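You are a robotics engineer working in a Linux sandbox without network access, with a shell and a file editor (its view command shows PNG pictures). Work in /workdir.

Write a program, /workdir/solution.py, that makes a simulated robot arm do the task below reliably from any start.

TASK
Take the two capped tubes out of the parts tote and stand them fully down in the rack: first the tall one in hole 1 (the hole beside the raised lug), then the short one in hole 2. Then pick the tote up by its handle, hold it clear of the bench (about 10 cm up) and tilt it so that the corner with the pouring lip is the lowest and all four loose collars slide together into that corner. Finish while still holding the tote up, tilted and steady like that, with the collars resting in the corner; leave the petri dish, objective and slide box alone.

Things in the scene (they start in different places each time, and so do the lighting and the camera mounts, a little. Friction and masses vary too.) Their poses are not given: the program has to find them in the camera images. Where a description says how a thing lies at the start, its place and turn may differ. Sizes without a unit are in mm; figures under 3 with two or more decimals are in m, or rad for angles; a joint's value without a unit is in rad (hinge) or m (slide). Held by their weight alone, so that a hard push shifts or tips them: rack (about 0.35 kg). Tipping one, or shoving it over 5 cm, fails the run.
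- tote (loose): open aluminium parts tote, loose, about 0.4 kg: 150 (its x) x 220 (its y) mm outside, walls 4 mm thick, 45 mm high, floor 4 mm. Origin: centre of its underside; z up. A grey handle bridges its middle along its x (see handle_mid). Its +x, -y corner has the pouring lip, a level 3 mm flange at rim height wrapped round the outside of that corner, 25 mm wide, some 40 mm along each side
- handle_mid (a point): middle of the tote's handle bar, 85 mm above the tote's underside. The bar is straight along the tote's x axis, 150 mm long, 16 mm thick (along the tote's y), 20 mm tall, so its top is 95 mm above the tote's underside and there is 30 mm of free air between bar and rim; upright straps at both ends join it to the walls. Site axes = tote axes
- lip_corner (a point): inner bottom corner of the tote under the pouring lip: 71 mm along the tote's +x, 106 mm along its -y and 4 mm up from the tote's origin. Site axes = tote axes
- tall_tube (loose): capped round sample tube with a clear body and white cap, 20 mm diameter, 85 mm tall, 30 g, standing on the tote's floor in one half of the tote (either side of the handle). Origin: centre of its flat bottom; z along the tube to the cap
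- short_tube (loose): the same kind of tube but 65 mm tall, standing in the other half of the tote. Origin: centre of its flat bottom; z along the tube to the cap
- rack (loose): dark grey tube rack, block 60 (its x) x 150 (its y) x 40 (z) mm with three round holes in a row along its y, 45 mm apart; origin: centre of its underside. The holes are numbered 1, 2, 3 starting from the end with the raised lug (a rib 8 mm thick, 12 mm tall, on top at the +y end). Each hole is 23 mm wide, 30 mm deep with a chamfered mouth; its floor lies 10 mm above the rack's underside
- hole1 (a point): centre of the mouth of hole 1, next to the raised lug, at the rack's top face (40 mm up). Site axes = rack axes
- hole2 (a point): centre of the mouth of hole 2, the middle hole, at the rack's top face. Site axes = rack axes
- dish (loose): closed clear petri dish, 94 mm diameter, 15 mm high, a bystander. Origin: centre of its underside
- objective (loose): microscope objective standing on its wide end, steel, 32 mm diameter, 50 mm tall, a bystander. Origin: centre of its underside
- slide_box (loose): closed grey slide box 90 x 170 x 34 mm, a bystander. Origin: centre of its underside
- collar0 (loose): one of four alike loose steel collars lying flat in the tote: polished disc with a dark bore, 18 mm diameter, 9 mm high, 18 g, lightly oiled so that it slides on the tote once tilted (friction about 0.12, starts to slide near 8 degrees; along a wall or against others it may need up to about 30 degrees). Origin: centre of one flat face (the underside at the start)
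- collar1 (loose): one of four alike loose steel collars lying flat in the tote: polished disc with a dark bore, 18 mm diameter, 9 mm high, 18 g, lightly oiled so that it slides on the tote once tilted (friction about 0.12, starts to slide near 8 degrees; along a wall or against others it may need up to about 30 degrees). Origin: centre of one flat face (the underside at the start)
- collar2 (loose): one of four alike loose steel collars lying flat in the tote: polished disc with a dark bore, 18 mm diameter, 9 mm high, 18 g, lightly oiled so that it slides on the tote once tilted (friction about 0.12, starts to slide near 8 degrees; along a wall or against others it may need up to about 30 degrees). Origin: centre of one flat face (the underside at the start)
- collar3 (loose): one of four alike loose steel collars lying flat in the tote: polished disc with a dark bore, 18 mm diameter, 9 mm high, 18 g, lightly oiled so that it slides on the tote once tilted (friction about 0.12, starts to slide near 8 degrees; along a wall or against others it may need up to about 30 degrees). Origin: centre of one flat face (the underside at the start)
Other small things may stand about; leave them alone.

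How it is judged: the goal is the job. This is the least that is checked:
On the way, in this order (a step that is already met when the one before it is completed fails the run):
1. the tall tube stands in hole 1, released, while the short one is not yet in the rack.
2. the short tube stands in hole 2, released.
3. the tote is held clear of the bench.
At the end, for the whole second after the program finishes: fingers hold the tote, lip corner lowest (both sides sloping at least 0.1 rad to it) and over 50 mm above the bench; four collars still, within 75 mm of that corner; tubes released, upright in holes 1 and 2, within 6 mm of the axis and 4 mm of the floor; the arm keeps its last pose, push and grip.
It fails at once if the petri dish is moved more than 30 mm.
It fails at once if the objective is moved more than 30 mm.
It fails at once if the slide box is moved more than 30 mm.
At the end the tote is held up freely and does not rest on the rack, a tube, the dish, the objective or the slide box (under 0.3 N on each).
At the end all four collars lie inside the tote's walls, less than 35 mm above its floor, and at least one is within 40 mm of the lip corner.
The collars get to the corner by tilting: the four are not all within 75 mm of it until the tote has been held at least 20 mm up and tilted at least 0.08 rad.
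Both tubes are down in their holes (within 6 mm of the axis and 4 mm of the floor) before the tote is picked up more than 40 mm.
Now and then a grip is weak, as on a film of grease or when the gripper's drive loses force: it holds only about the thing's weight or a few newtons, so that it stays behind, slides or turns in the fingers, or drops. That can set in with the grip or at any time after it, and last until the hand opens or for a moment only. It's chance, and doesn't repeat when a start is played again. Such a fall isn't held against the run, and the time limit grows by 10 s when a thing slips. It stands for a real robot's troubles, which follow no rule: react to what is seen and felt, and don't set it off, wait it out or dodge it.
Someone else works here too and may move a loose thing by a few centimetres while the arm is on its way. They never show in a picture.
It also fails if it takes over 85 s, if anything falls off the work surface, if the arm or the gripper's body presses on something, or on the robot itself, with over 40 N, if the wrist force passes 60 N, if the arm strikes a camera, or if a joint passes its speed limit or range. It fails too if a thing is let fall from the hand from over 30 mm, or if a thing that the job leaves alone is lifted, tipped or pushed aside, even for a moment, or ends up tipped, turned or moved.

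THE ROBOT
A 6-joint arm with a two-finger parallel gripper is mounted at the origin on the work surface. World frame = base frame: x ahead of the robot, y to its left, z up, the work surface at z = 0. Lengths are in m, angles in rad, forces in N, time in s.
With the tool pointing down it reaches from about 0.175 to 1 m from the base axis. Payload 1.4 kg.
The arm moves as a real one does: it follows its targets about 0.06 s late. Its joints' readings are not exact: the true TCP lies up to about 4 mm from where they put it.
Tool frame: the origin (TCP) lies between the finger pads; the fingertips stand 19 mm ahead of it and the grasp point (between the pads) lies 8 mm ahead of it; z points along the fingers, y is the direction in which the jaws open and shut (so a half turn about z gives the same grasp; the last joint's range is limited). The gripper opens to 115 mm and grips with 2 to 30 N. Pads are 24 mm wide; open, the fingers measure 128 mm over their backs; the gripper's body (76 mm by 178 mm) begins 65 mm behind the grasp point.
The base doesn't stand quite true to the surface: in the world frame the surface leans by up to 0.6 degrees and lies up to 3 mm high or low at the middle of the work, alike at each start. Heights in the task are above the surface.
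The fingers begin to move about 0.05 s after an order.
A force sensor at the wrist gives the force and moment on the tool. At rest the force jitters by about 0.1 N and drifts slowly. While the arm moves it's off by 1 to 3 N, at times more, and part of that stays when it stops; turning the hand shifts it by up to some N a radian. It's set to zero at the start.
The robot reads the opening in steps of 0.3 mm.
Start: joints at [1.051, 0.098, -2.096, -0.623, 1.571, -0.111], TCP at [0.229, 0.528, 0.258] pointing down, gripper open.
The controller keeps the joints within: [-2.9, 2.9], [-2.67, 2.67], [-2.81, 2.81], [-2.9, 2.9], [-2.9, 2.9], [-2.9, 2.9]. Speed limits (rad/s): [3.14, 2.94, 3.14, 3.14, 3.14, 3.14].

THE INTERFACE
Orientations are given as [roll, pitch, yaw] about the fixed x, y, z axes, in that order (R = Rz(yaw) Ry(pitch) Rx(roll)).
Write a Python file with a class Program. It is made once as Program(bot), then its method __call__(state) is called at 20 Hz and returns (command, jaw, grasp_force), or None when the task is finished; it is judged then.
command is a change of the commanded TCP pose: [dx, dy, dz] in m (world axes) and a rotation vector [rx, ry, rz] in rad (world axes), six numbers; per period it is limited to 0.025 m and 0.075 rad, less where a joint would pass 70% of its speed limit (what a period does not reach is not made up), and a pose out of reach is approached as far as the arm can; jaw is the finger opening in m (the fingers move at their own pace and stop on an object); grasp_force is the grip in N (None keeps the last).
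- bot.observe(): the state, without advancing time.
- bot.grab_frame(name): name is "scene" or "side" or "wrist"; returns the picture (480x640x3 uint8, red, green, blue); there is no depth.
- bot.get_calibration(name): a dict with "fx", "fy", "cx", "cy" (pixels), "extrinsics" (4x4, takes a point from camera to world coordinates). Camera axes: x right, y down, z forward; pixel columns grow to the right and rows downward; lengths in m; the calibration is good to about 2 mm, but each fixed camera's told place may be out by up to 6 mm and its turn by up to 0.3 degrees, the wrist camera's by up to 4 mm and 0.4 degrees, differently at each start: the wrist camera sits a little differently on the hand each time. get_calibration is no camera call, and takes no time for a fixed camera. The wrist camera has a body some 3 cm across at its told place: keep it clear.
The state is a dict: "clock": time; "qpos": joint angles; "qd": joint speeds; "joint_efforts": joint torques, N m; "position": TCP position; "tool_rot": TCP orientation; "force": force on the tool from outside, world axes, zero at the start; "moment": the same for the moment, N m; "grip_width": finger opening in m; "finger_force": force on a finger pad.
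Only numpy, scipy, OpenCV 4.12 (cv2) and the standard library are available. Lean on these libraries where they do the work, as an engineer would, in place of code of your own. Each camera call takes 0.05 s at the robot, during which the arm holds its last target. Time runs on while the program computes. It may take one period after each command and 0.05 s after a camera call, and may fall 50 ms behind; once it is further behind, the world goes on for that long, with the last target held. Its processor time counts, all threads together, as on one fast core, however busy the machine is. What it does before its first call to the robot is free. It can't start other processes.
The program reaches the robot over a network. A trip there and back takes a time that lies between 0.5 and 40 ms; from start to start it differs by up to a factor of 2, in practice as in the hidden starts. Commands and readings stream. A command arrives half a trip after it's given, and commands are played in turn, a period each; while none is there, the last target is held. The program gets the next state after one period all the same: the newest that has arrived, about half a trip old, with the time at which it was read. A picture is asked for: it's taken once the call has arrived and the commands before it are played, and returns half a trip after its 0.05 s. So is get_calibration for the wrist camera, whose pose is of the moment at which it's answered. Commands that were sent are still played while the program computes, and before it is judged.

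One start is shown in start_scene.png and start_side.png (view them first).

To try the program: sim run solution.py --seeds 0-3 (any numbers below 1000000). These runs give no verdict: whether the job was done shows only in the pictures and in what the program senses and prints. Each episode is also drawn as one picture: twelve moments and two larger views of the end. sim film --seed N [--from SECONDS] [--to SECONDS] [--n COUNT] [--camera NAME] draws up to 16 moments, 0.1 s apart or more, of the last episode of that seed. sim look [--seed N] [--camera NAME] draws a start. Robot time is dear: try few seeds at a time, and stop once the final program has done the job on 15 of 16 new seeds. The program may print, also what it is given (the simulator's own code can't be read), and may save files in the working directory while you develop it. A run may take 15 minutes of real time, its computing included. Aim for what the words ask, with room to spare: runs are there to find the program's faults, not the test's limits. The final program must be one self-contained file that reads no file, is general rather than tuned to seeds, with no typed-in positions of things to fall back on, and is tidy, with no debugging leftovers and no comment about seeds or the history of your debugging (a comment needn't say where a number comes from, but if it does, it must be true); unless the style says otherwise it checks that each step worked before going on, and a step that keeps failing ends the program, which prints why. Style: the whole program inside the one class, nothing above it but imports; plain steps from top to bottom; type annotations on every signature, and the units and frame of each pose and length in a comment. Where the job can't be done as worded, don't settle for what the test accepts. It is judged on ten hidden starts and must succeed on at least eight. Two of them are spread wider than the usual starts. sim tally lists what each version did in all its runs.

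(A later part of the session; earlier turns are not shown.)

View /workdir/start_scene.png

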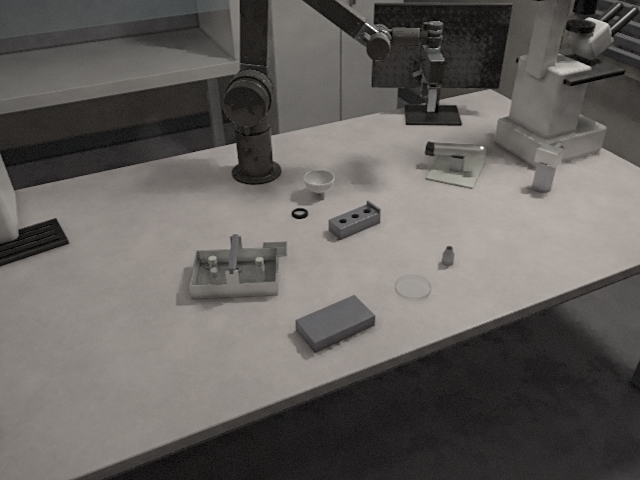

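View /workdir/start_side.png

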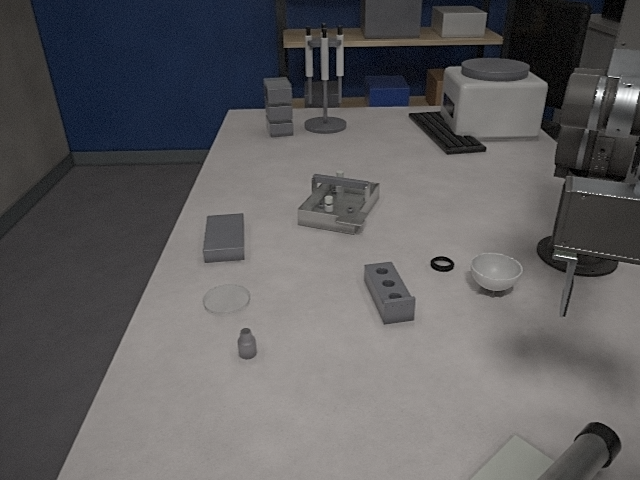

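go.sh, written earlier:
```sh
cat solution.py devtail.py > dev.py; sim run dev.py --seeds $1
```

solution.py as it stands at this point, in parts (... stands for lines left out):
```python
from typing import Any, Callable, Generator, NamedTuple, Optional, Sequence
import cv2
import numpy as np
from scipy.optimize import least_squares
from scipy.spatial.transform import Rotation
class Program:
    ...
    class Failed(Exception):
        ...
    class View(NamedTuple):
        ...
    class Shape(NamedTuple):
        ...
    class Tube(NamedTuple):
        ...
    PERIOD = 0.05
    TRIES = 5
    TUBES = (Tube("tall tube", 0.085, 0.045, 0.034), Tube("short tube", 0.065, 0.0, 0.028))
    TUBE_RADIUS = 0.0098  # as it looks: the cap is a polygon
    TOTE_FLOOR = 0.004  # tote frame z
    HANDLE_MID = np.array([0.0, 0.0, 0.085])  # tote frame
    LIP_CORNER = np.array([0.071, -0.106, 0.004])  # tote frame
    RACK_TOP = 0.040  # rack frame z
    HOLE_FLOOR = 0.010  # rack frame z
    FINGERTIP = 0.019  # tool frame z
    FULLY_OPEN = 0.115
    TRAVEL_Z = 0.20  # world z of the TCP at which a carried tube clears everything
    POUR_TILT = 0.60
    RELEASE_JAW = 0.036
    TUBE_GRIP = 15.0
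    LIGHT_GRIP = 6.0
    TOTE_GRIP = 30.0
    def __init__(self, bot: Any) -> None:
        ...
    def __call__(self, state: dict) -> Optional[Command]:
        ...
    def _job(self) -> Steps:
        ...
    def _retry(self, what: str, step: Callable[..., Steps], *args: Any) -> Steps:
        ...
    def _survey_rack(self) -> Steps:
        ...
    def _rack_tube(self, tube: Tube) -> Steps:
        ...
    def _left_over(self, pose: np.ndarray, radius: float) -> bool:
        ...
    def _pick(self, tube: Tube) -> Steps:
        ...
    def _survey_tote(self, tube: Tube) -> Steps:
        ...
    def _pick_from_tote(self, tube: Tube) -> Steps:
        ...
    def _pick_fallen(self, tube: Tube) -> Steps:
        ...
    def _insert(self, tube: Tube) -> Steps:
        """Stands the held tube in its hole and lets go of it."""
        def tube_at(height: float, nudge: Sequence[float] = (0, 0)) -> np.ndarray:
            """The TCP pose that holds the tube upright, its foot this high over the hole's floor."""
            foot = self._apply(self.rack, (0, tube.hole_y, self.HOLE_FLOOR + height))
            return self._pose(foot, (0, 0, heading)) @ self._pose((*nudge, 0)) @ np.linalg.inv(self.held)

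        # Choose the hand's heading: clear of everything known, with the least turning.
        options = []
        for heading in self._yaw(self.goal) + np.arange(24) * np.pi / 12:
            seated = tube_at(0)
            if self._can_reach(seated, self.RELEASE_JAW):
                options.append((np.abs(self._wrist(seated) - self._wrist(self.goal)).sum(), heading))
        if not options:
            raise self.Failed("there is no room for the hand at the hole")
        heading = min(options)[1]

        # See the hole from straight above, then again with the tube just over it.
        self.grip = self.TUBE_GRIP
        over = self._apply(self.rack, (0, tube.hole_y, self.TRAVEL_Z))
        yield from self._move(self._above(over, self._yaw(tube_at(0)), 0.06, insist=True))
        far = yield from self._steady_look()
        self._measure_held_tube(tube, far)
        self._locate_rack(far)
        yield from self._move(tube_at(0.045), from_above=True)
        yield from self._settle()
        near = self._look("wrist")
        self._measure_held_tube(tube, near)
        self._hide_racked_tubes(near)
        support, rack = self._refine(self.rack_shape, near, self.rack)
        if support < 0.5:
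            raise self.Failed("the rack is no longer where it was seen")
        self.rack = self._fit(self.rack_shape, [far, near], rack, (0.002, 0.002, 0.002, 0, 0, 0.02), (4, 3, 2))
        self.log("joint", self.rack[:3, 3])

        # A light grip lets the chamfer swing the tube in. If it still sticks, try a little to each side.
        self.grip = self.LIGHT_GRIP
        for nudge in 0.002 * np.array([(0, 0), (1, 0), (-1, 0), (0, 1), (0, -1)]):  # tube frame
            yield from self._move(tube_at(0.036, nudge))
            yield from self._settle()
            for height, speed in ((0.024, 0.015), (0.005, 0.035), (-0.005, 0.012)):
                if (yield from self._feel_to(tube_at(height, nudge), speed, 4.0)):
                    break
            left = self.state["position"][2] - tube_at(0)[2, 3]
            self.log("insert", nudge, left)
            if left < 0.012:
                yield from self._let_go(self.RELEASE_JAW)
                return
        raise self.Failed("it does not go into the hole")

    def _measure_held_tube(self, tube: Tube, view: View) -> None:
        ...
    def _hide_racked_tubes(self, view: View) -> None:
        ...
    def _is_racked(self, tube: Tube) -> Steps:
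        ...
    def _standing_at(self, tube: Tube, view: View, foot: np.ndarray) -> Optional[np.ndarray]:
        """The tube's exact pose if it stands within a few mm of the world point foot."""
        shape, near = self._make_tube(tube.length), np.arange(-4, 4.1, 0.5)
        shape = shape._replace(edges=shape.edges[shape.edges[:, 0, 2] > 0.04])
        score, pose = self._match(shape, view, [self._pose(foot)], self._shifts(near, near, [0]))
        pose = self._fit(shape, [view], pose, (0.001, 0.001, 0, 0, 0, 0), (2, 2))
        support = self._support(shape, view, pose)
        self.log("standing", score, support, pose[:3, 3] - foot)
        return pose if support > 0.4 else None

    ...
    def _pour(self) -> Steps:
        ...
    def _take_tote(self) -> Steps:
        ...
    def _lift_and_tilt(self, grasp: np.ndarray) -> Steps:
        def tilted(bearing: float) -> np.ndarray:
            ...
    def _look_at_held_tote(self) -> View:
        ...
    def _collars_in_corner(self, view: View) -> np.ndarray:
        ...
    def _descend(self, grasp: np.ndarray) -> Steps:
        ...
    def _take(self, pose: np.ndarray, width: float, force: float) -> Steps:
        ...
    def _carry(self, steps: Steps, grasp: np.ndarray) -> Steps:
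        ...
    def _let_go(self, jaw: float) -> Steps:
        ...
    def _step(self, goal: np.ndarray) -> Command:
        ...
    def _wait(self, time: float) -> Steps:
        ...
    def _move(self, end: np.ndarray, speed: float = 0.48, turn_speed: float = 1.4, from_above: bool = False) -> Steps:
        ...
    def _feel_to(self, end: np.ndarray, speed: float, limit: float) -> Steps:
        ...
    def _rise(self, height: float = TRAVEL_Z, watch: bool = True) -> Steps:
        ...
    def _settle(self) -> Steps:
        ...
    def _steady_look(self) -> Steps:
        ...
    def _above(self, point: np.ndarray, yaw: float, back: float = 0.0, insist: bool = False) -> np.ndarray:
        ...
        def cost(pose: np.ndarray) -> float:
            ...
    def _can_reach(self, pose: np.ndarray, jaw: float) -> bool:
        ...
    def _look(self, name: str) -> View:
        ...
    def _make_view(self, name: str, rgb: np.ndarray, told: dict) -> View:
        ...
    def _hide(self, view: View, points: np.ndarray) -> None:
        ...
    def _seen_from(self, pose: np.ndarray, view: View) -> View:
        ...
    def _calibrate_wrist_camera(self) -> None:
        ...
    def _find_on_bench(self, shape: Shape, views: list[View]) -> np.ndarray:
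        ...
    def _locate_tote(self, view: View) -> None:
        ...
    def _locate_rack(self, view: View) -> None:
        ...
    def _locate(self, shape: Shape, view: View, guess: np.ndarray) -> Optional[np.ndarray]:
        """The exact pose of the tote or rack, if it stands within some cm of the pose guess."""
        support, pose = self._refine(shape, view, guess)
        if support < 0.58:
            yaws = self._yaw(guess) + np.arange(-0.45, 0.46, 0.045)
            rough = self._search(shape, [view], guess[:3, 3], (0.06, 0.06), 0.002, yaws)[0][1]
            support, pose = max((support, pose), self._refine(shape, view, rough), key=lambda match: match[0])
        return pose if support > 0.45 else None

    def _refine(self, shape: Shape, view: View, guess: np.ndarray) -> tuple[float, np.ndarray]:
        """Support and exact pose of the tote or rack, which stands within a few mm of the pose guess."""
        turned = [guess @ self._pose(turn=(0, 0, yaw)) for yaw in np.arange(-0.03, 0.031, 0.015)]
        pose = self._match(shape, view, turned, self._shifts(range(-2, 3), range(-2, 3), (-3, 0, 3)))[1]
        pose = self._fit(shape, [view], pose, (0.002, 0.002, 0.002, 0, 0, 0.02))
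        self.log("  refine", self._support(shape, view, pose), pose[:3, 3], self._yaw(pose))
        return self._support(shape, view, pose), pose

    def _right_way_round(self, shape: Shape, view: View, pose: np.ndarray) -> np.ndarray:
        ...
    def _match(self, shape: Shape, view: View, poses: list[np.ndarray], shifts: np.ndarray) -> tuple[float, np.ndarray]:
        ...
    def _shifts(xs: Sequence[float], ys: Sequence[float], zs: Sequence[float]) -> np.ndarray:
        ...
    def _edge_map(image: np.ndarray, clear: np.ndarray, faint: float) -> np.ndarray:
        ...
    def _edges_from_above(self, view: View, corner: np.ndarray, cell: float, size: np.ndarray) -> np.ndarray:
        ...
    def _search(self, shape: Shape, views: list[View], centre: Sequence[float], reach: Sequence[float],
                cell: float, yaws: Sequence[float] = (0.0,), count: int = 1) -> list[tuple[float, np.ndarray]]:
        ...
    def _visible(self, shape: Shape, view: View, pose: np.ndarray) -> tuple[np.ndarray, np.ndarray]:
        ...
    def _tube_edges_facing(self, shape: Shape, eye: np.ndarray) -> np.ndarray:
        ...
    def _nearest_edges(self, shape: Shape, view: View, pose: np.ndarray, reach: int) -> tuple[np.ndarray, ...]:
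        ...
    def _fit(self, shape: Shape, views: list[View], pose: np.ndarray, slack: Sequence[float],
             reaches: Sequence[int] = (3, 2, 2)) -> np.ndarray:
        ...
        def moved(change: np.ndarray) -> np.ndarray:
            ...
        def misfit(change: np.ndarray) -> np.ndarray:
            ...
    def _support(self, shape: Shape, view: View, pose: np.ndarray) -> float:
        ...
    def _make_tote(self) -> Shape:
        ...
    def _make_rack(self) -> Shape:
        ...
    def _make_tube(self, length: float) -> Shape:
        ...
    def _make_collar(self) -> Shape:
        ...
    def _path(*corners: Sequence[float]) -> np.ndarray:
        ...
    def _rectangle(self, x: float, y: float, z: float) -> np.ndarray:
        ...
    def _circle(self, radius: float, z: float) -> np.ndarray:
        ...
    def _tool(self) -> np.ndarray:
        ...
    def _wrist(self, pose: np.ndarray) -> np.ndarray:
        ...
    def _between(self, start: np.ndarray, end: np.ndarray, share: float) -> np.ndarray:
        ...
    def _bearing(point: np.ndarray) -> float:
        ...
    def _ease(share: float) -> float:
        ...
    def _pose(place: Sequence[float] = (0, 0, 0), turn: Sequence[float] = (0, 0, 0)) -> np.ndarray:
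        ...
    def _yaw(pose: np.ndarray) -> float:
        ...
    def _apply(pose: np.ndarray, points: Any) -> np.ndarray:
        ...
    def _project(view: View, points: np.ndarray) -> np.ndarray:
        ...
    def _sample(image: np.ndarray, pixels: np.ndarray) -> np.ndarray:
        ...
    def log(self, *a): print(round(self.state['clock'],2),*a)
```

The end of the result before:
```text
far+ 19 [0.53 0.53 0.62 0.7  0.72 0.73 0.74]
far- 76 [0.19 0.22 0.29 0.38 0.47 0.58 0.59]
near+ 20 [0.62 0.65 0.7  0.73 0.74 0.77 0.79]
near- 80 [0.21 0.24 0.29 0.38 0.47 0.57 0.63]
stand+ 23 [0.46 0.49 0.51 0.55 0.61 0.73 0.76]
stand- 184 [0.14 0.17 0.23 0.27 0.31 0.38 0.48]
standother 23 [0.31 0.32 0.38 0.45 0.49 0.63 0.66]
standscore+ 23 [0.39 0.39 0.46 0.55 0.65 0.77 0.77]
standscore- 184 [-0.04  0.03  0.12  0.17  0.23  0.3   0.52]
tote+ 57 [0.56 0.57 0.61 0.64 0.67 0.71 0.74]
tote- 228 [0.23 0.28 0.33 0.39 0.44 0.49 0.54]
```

```bash
cd /workdir; python3 - <<'E'
s=open('solution.py').read()
s=s.replace('''        self.log("  refine", self._support(shape, view, pose), pose[:3, 3], self._yaw(pose))
        return self._support(shape, view, pose), pose
''','''        # Edges along x and along y must both agree: one kind alone would also fit a thing that has slid.
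        along_x = np.abs(shape.edges[:, 1] - shape.edges[:, 0]).argmax(1) == 0
        support = min(self._support(shape._replace(edges=shape.edges[kind]), view, pose) for kind in (along_x, ~along_x))
        self.log("  refine", support, pose[:3, 3], self._yaw(pose))
        return support, pose
''')
s=s.replace('''        self.log("standing", score, support, pose[:3, 3] - foot)
        return pose if support > 0.4 else None''','''        elsewhere = self._match(shape, view, [self._pose(foot)], self._shifts(range(-30, 31), range(-30, 31), [0]))[0]
        self.log("standing", score, elsewhere, support, pose[:3, 3] - foot)
        return pose if support > 0.35 and score > elsewhere - 0.08 else None''')
open('solution.py','w').write(s)
E
python3 off6.py
```

```text
far+ 19 [0.46 0.49 0.57 0.6  0.63 0.66 0.68]
far- 76 [0.12 0.15 0.22 0.26 0.3  0.38 0.41]
near+ 20 [0.38 0.38 0.58 0.65 0.7  0.74 0.78]
near- 80 [0.09 0.11 0.17 0.23 0.29 0.43 0.61]
stand+ 23 [0.37 0.38 0.46 0.55 0.65 0.76 0.77]
stand- 184 [0.3  0.34 0.41 0.48 0.56 0.67 0.76]
standother 23 [0.35 0.36 0.41 0.46 0.54 0.64 0.66]
standscore+ 23 [0.39 0.39 0.46 0.55 0.65 0.77 0.77]
standscore- 184 [-0.04  0.03  0.12  0.17  0.23  0.3   0.52]
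tote+ 57 [0.49 0.51 0.57 0.59 0.63 0.68 0.71]
tote- 228 [0.1  0.13 0.18 0.23 0.28 0.35 0.41]
```

```bash
cd /workdir; sed -i 's/if support < 0.58:/if support < 0.52:/; s/return pose if support > 0.45 else None/return pose if support > 0.40 else None/; s/        if support < 0.5:/        if support < 0.45:/' solution.py; sh go.sh 0,1,4,8 > o.txt; cat o.txt
```

```text
seed 0: ran (49.68 s, 3.56 s of it while the program computed)
  peaks (forces smoothed over 0.04 s; joint_speed as a share of its limit): {'wrist_N': 8.09, 'joint_speed': 0.43}
  printed:
    0.12 mount [-0.0012, 0.0014, -0.0008] 0.9903
    0.27 bench 0.3778 [0.492, -0.148, 0.0] -1.4661
    0.27 bench 0.3174 [0.492, 0.34, 0.0] 0.4189
    3.55   refine 0.1361 [0.4889, 0.3387, 0.0014] 0.3984
    3.55   refine 0.7115 [0.5064, 0.3294, 0.0025] 0.3978
    3.55 ends 0.9399 0.2224
    5.72   refine 0.2923 [0.4934, -0.1468, 0.003] -1.4429
    5.72   refine 0.5292 [0.4948, -0.1574, 0.0034] -1.4436
    7.1   refine 0.6296 [0.4949, -0.1582, 0.0027] -1.4439
    8.18   refine 0.6077 [0.4948, -0.1586, 0.0025] -1.4442
    8.18 tubes [[(0.53, [0.0048, -0.0642]), (0.61, [-0.02, 0.0466])], [(0.02, [-0.0208, 0.0442]), (0.07, [0.0072, -0.0698])]]
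    10.68 standing 0.4637 0.472 0.5152 [-0.0003, -0.0, 0.0]
    16.59 held 0.5632 0.5562 [-0.0006, 0.0005, 0.071] [-0.0, 0.0006, 0.0705] 0.0023
    16.59   refine 0.7241 [0.5067, 0.3285, 0.0026] 0.3955
    18.09 held 0.5591 0.5591 [-0.0, 0.0006, 0.0705] [0.0001, 0.0006, 0.0705] 0.0023
    18.09   refine 0.5521 [0.5051, 0.3286, 0.0013] 0.3942
    18.09 joint [0.5064, 0.3287, 0.0016]
    20.98 insert [0.0, 0.0] -0.0032
    22.24 standing 0.7811 0.7495 0.5911 [-0.0003, 0.002, 0.0]
    25.25 standing 0.6341 0.6313 0.5609 [-0.0003, 0.0008, 0.0]
    30.71 held 0.5863 0.5859 [-0.0006, 0.0006, 0.0569] [-0.0005, 0.0006, 0.0569] 0.0021
    30.71   refine 0.7572 [0.5072, 0.3281, 0.0021] 0.3947
    33.06 held 0.4845 0.482 [-0.0005, 0.0006, 0.0569] [-0.001, 0.0005, 0.0578] 0.0021
    33.06   refine 0.6519 [0.505, 0.3284, 0.0009] 0.3942
    33.06 joint [0.5067, 0.3284, 0.0012]
    35.83 force [-2.2538, 0.3357, 5.8978]
    35.98 insert [0.0, 0.0] -0.0018
    37.28 standing 0.7521 0.7376 0.6808 [0.0004, 0.0019, 0.0]
    41.24   refine 0.4269 [0.4945, -0.1575, 0.002] -1.4455
    41.24   refine 0.4269 [0.4945, -0.1575, 0.002] -1.4455
    41.24 ends 0.5913 0.0456
    45.19 tote held 0.5144 [0.0005, 0.0003, 0.0829] [0.001, -0.0007, 0.0813] [-0.0099, 0.0039]
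    47.72 tote held 0.6602 [0.0005, 0.0003, 0.0829] [0.0011, -0.0, 0.0812] [-0.0107, 0.0058]
    47.72 [(0.65, [62.0, -60.0]), (0.63, [44.0, -96.0]), (0.62, [62.0, -78.0]), (0.58, [63.0, -97.0])]
    48.26 tote held 0.682 [0.0005, 0.0003, 0.0829] [0.0011, 0.0, 0.0811] [-0.0095, 0.0058]
    48.26 [(0.65, [62.0, -60.0]), (0.64, [44.0, -96.0]), (0.61, [62.0, -78.0]), (0.59, [63.0, -97.0])]
    Done: both tubes are racked and the collars rest in the lip corner.
    /workdir/d/r1799215522.59.pkl
seed 1: ran (35.9 s, 3.33 s of it while the program computed)
  peaks (forces smoothed over 0.04 s; joint_speed as a share of its limit): {'wrist_N': 0.97, 'joint_speed': 0.4}
  printed:
    0.13 mount [-0.0006, -0.0023, -0.0004] 0.9946
    0.3 bench 0.3967 [0.412, -0.272, 0.0] -1.0472
    0.3 bench 0.5374 [0.384, 0.28, 0.0] 0.0
    3.6   refine 0.5439 [0.3804, 0.2831, -0.0023] 0.0081
    3.6 ends 0.9564 0.0756
    6.57   refine 0.575 [0.4122, -0.2732, 0.003] -1.075
    7.65   refine 0.624 [0.412, -0.273, 0.0035] -1.0745
    8.75   refine 0.5566 [0.4119, -0.2732, 0.0032] -1.0749
    8.75 tubes [[(0.62, [-0.0008, -0.0634]), (0.6, [0.0056, 0.0618])], [(-0.08, [0.0064, 0.0546]), (0.07, [-0.0024, -0.0682])]]
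    11.28 standing 0.5305 0.5305 0.4613 [-0.0004, -0.0003, 0.0]
    17.91 held 0.5839 0.5948 [0.0005, -0.0003, 0.0711] [0.0008, -0.0003, 0.0706] 0.0018
    17.91   refine 0.5034 [0.3802, 0.2841, -0.0071] 0.0121
    17.91   refine 0.5034 [0.3802, 0.2841, -0.0071] 0.0121
    19.57 held 0.4502 0.4615 [0.0008, -0.0003, 0.0706] [0.0011, 0.0, 0.0706] 0.0018
    19.57   refine 0.4338 [0.3802, 0.2821, -0.0027] 0.01
    19.6 s, racking the tall tube: the rack is no longer where it was seen
    21.51 held 0.5956 0.5956 [0.0011, 0.0, 0.0706] [0.0006, -0.0003, 0.0709] 0.0018
    21.51   refine 0.4879 [0.3802, 0.284, -0.0069] 0.0121
    21.51   refine 0.4879 [0.3802, 0.284, -0.0069] 0.0121
    23.17 held 0.4402 0.4564 [0.0006, -0.0003, 0.0709] [0.001, 0.0001, 0.0709] 0.0018
    23.17   refine 0.3608 [0.3808, 0.2843, 0.0007] 0.0137
    23.2 s, racking the tall tube: the rack is no longer where it was seen
    25.1 held 0.5775 0.576 [0.001, 0.0001, 0.0709] [0.0005, -0.0002, 0.0713] 0.0018
    25.1   refine 0.5244 [0.3802, 0.2841, -0.0072] 0.0115
    26.58 held 0.4669 0.4656 [0.0005, -0.0002, 0.0713] [0.0011, 0.0001, 0.0706] 0.0018
    26.58   refine 0.3339 [0.3808, 0.2843, 0.0006] 0.0136
    26.6 s, racking the tall tube: the rack is no longer where it was seen
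    28.55 held 0.6013 0.5982 [0.0011, 0.0001, 0.0706] [0.0004, -0.0003, 0.0716] 0.0018
    28.55   refine 0.4735 [0.3803, 0.284, -0.0068] 0.0126
    28.55   refine 0.4735 [0.3803, 0.284, -0.0068] 0.0126
    30.21 held 0.4769 0.4747 [0.0004, -0.0003, 0.0716] [0.0011, 0.0001, 0.0708] 0.0018
    30.21   refine 0.3618 [0.3797, 0.2835, -0.0046] 0.0144
    30.2 s, racking the tall tube: the rack is no longer where it was seen
    32.14 held 0.5792 0.5761 [0.0011, 0.0001, 0.0708] [0.0004, -0.0002, 0.0714] 0.0018
    32.14   refine 0.5382 [0.3802, 0.2841, -0.0072] 0.0121
    33.64 held 0.4746 0.4546 [0.0004, -0.0002, 0.0714] [0.0012, 0.0, 0.0704] 0.0018
    33.64   refine 0.4052 [0.3798, 0.2818, -0.0041] 0.0132
    33.6 s, racking the tall tube: the rack is no longer where it was seen
    Stopped: racking the tall tube failed 5 times
    /workdir/d/r1799215510.13.pkl
seed 4: ran (49.4 s, 3.18 s of it while the program computed)
  peaks (forces smoothed over 0.04 s; joint_speed as a share of its limit): {'wrist_N': 6.01, 'joint_speed': 0.44}
  printed:
    0.1 mount [0.0017, 0.0004, 0.0035] 0.9922
    0.24 bench 0.3791 [0.524, -0.248, 0.0] -2.3038
    0.24 bench 0.4316 [0.584, 0.32, 0.0] 0.0
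    3.67   refine 0.656 [0.5869, 0.3195, 0.0015] 0.0023
    3.67 ends 0.8916 0.0712
    5.82   refine 0.3235 [0.5269, -0.2505, -0.0052] -2.2797
    5.82   refine 0.504 [0.53, -0.2495, 0.0039] -2.2761
    7.17   refine 0.5572 [0.5297, -0.2498, 0.0036] -2.2763
    8.23   refine 0.6384 [0.5299, -0.25, 0.0033] -2.2762
    8.23 tubes [[(0.47, [0.0016, -0.0562]), (0.35, [0.0024, 0.057])], [(-0.14, [0.0, 0.0538]), (0.01, [0.004, -0.061])]]
    10.73 standing 0.6023 0.6023 0.5812 [-0.0001, -0.0003, 0.0]
    16.28 held 0.6 0.5933 [-0.0, 0.0007, 0.0709] [0.0005, 0.0003, 0.0705] 0.0022
    16.28   refine 0.6488 [0.5867, 0.3191, 0.0018] 0.0019
    17.76 held 0.5414 0.5411 [0.0005, 0.0003, 0.0705] [0.001, 0.0003, 0.0698] 0.0022
    17.76   refine 0.6513 [0.5869, 0.3193, 0.0013] 0.0034
    17.76 joint [0.5868, 0.3192, 0.0011]
    20.31 force [0.1396, -0.6595, 4.0991]
    20.46 insert [0.0, 0.0] 0.0011
    21.7 standing 0.7314 0.7047 0.5907 [0.0, 0.0006, 0.0]
    24.9 standing 0.41 0.3894 0.5332 [0.0005, 0.0003, 0.0]
    30.79 held 0.6454 0.6369 [0.0, 0.0007, 0.0569] [-0.0002, 0.0004, 0.0567] 0.002
    30.79   refine 0.7346 [0.5871, 0.3188, 0.0012] 0.0019
    32.25 held 0.5712 0.5672 [-0.0002, 0.0004, 0.0567] [0.0004, 0.0006, 0.0556] 0.002
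    32.25   refine 0.6663 [0.5871, 0.3193, 0.002] 0.0037
    32.25 joint [0.5871, 0.319, 0.0016]
    34.88 force [-0.7812, 0.0148, 4.6603]
    35.03 insert [0.0, 0.0] 0.0001
    36.32 standing 0.6513 0.6339 0.6433 [-0.0001, 0.0009, 0.0]
    41.26   refine 0.5406 [0.5303, -0.2495, 0.0037] -2.2761
    41.26 ends 0.4655 0.0522
    44.92 tote held 0.5908 [0.0006, -0.0003, 0.0828] [0.0011, -0.0005, 0.0827] [-0.0036, 0.0087]
    47.48 tote held 0.6793 [0.0006, -0.0003, 0.0828] [0.0013, -0.0003, 0.0827] [-0.0035, 0.0088]
    47.48 [(0.71, [61.0, -43.0]), (0.69, [62.0, -79.0]), (0.68, [61.0, -60.0]), (0.56, [62.0, -96.0])]
    47.99 tote held 0.6699 [0.0006, -0.0003, 0.0828] [0.0013, -0.0004, 0.0827] [-0.0022, 0.0084]
    47.99 [(0.72, [61.0, -43.0]), (0.7, [62.0, -79.0]), (0.68, [61.0, -60.0]), (0.57, [62.0, -96.0])]
    Done: both tubes are racked and the collars rest in the lip corner.
    /workdir/d/r1799215518.30.pkl
seed 8: ran (46.88 s, 3.48 s of it while the program computed)
  peaks (forces smoothed over 0.04 s; joint_speed as a share of its limit): {'wrist_N': 9.48, 'joint_speed': 0.45}; upsets: ['rack was moved 16 mm at 14.0 s']
  printed:
    0.1 mount [0.0, -0.001, -0.0007] 0.9958
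    0.24 bench 0.31 [0.572, 0.028, 0.0] -1.885
    0.24 bench 0.3165 [0.412, 0.208, 0.0] -0.1047
    3.6   refine 0.2022 [0.4115, 0.2065, -0.0122] -0.0697
    3.6   refine 0.4964 [0.3945, 0.2191, -0.0019] -0.0797
    3.6 ends 0.6683 0.1251
    5.22   refine 0.5111 [0.5741, 0.0277, -0.0017] -1.9123
    5.22   refine 0.5977 [0.5756, 0.0295, 0.0043] -1.9128
    6.58   refine 0.6515 [0.5748, 0.0291, 0.0025] -1.9096
    7.65   refine 0.5588 [0.5749, 0.029, 0.0017] -1.9108
    7.65 tubes [[(0.59, [-0.0032, -0.065]), (0.2, [-0.0112, 0.0242])], [(-0.19, [-0.012, 0.0258]), (0.14, [-0.0016, -0.0706])]]
    10.17 standing 0.5265 0.5162 0.4966 [-0.0007, 0.0001, 0.0]
    14.81 held 0.6769 0.6562 [-0.0003, 0.0008, 0.071] [0.0005, 0.0005, 0.0701] 0.0022
    14.81   refine 0.1899 [0.3967, 0.2201, -0.0078] -0.1
    14.81   refine 0.5537 [0.4032, 0.2314, -0.0008] -0.0765
    16.43 held 0.4584 0.4578 [0.0005, 0.0005, 0.0701] [0.001, 0.0005, 0.0695] 0.0022
    16.43   refine 0.6323 [0.4021, 0.2326, 0.0018] -0.0884
    16.43 joint [0.4028, 0.2322, 0.0015]
    19.02 force [-0.0755, -0.6034, 4.8989]
    19.18 insert [0.0, 0.0] 0.0005
    20.42 standing 0.6929 0.6807 0.5576 [-0.0005, 0.0002, 0.0]
    22.57 standing 0.5137 0.5137 0.5216 [-0.0005, -0.0001, 0.0]
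    28.01 held 0.6257 0.5924 [-0.0031, 0.0007, 0.0569] [-0.0036, 0.0003, 0.0572] 0.0021
    28.01   refine 0.5221 [0.4041, 0.2321, 0.0007] -0.0831
    30.37 held 0.5518 0.5518 [-0.0036, 0.0003, 0.0572] [-0.0029, 0.0004, 0.0566] 0.0021
    30.37   refine 0.8614 [0.4034, 0.2323, 0.0006] -0.0822
    30.37 joint [0.4034, 0.2323, 0.0005]
    33.0 force [-2.3744, 0.6082, 8.0082]
    33.15 insert [0.0, 0.0] 0.0001
    34.44 standing 0.661 0.661 0.7249 [0.0001, 0.0005, 0.0]
    38.93   refine 0.588 [0.5739, 0.0301, 0.0026] -1.9081
    38.93 ends 0.3066 0.044
    42.4 tote held 0.6167 [0.0005, -0.0, 0.0828] [0.0009, -0.0002, 0.0828] [0.0052, 0.0065]
    44.96 tote held 0.7638 [0.0005, -0.0, 0.0828] [0.0013, -0.0002, 0.0825] [-0.0011, 0.0056]
    44.96 [(0.62, [63.0, -43.0]), (0.62, [62.0, -61.0]), (0.55, [63.0, -79.0]), (0.49, [62.0, -97.0])]
    45.48 tote held 0.7829 [0.0005, -0.0, 0.0828] [0.0013, -0.0002, 0.0825] [-0.0012, 0.006]
    45.48 [(0.62, [62.0, -61.0]), (0.61, [63.0, -43.0]), (0.56, [62.0, -79.0]), (0.49, [62.0, -97.0])]
    Done: both tubes are racked and the collars rest in the lip corner.
    /workdir/d/r1799215520.32.pkl
seed 0 drawn, picture: /workdir/pics/film_34_0.png
seed 1 drawn, picture: /workdir/pics/film_34_1.png
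seed 4 drawn, picture: /workdir/pics/film_34_4.png
seed 8 drawn, picture: /workdir/pics/film_34_8.png
4 run
```

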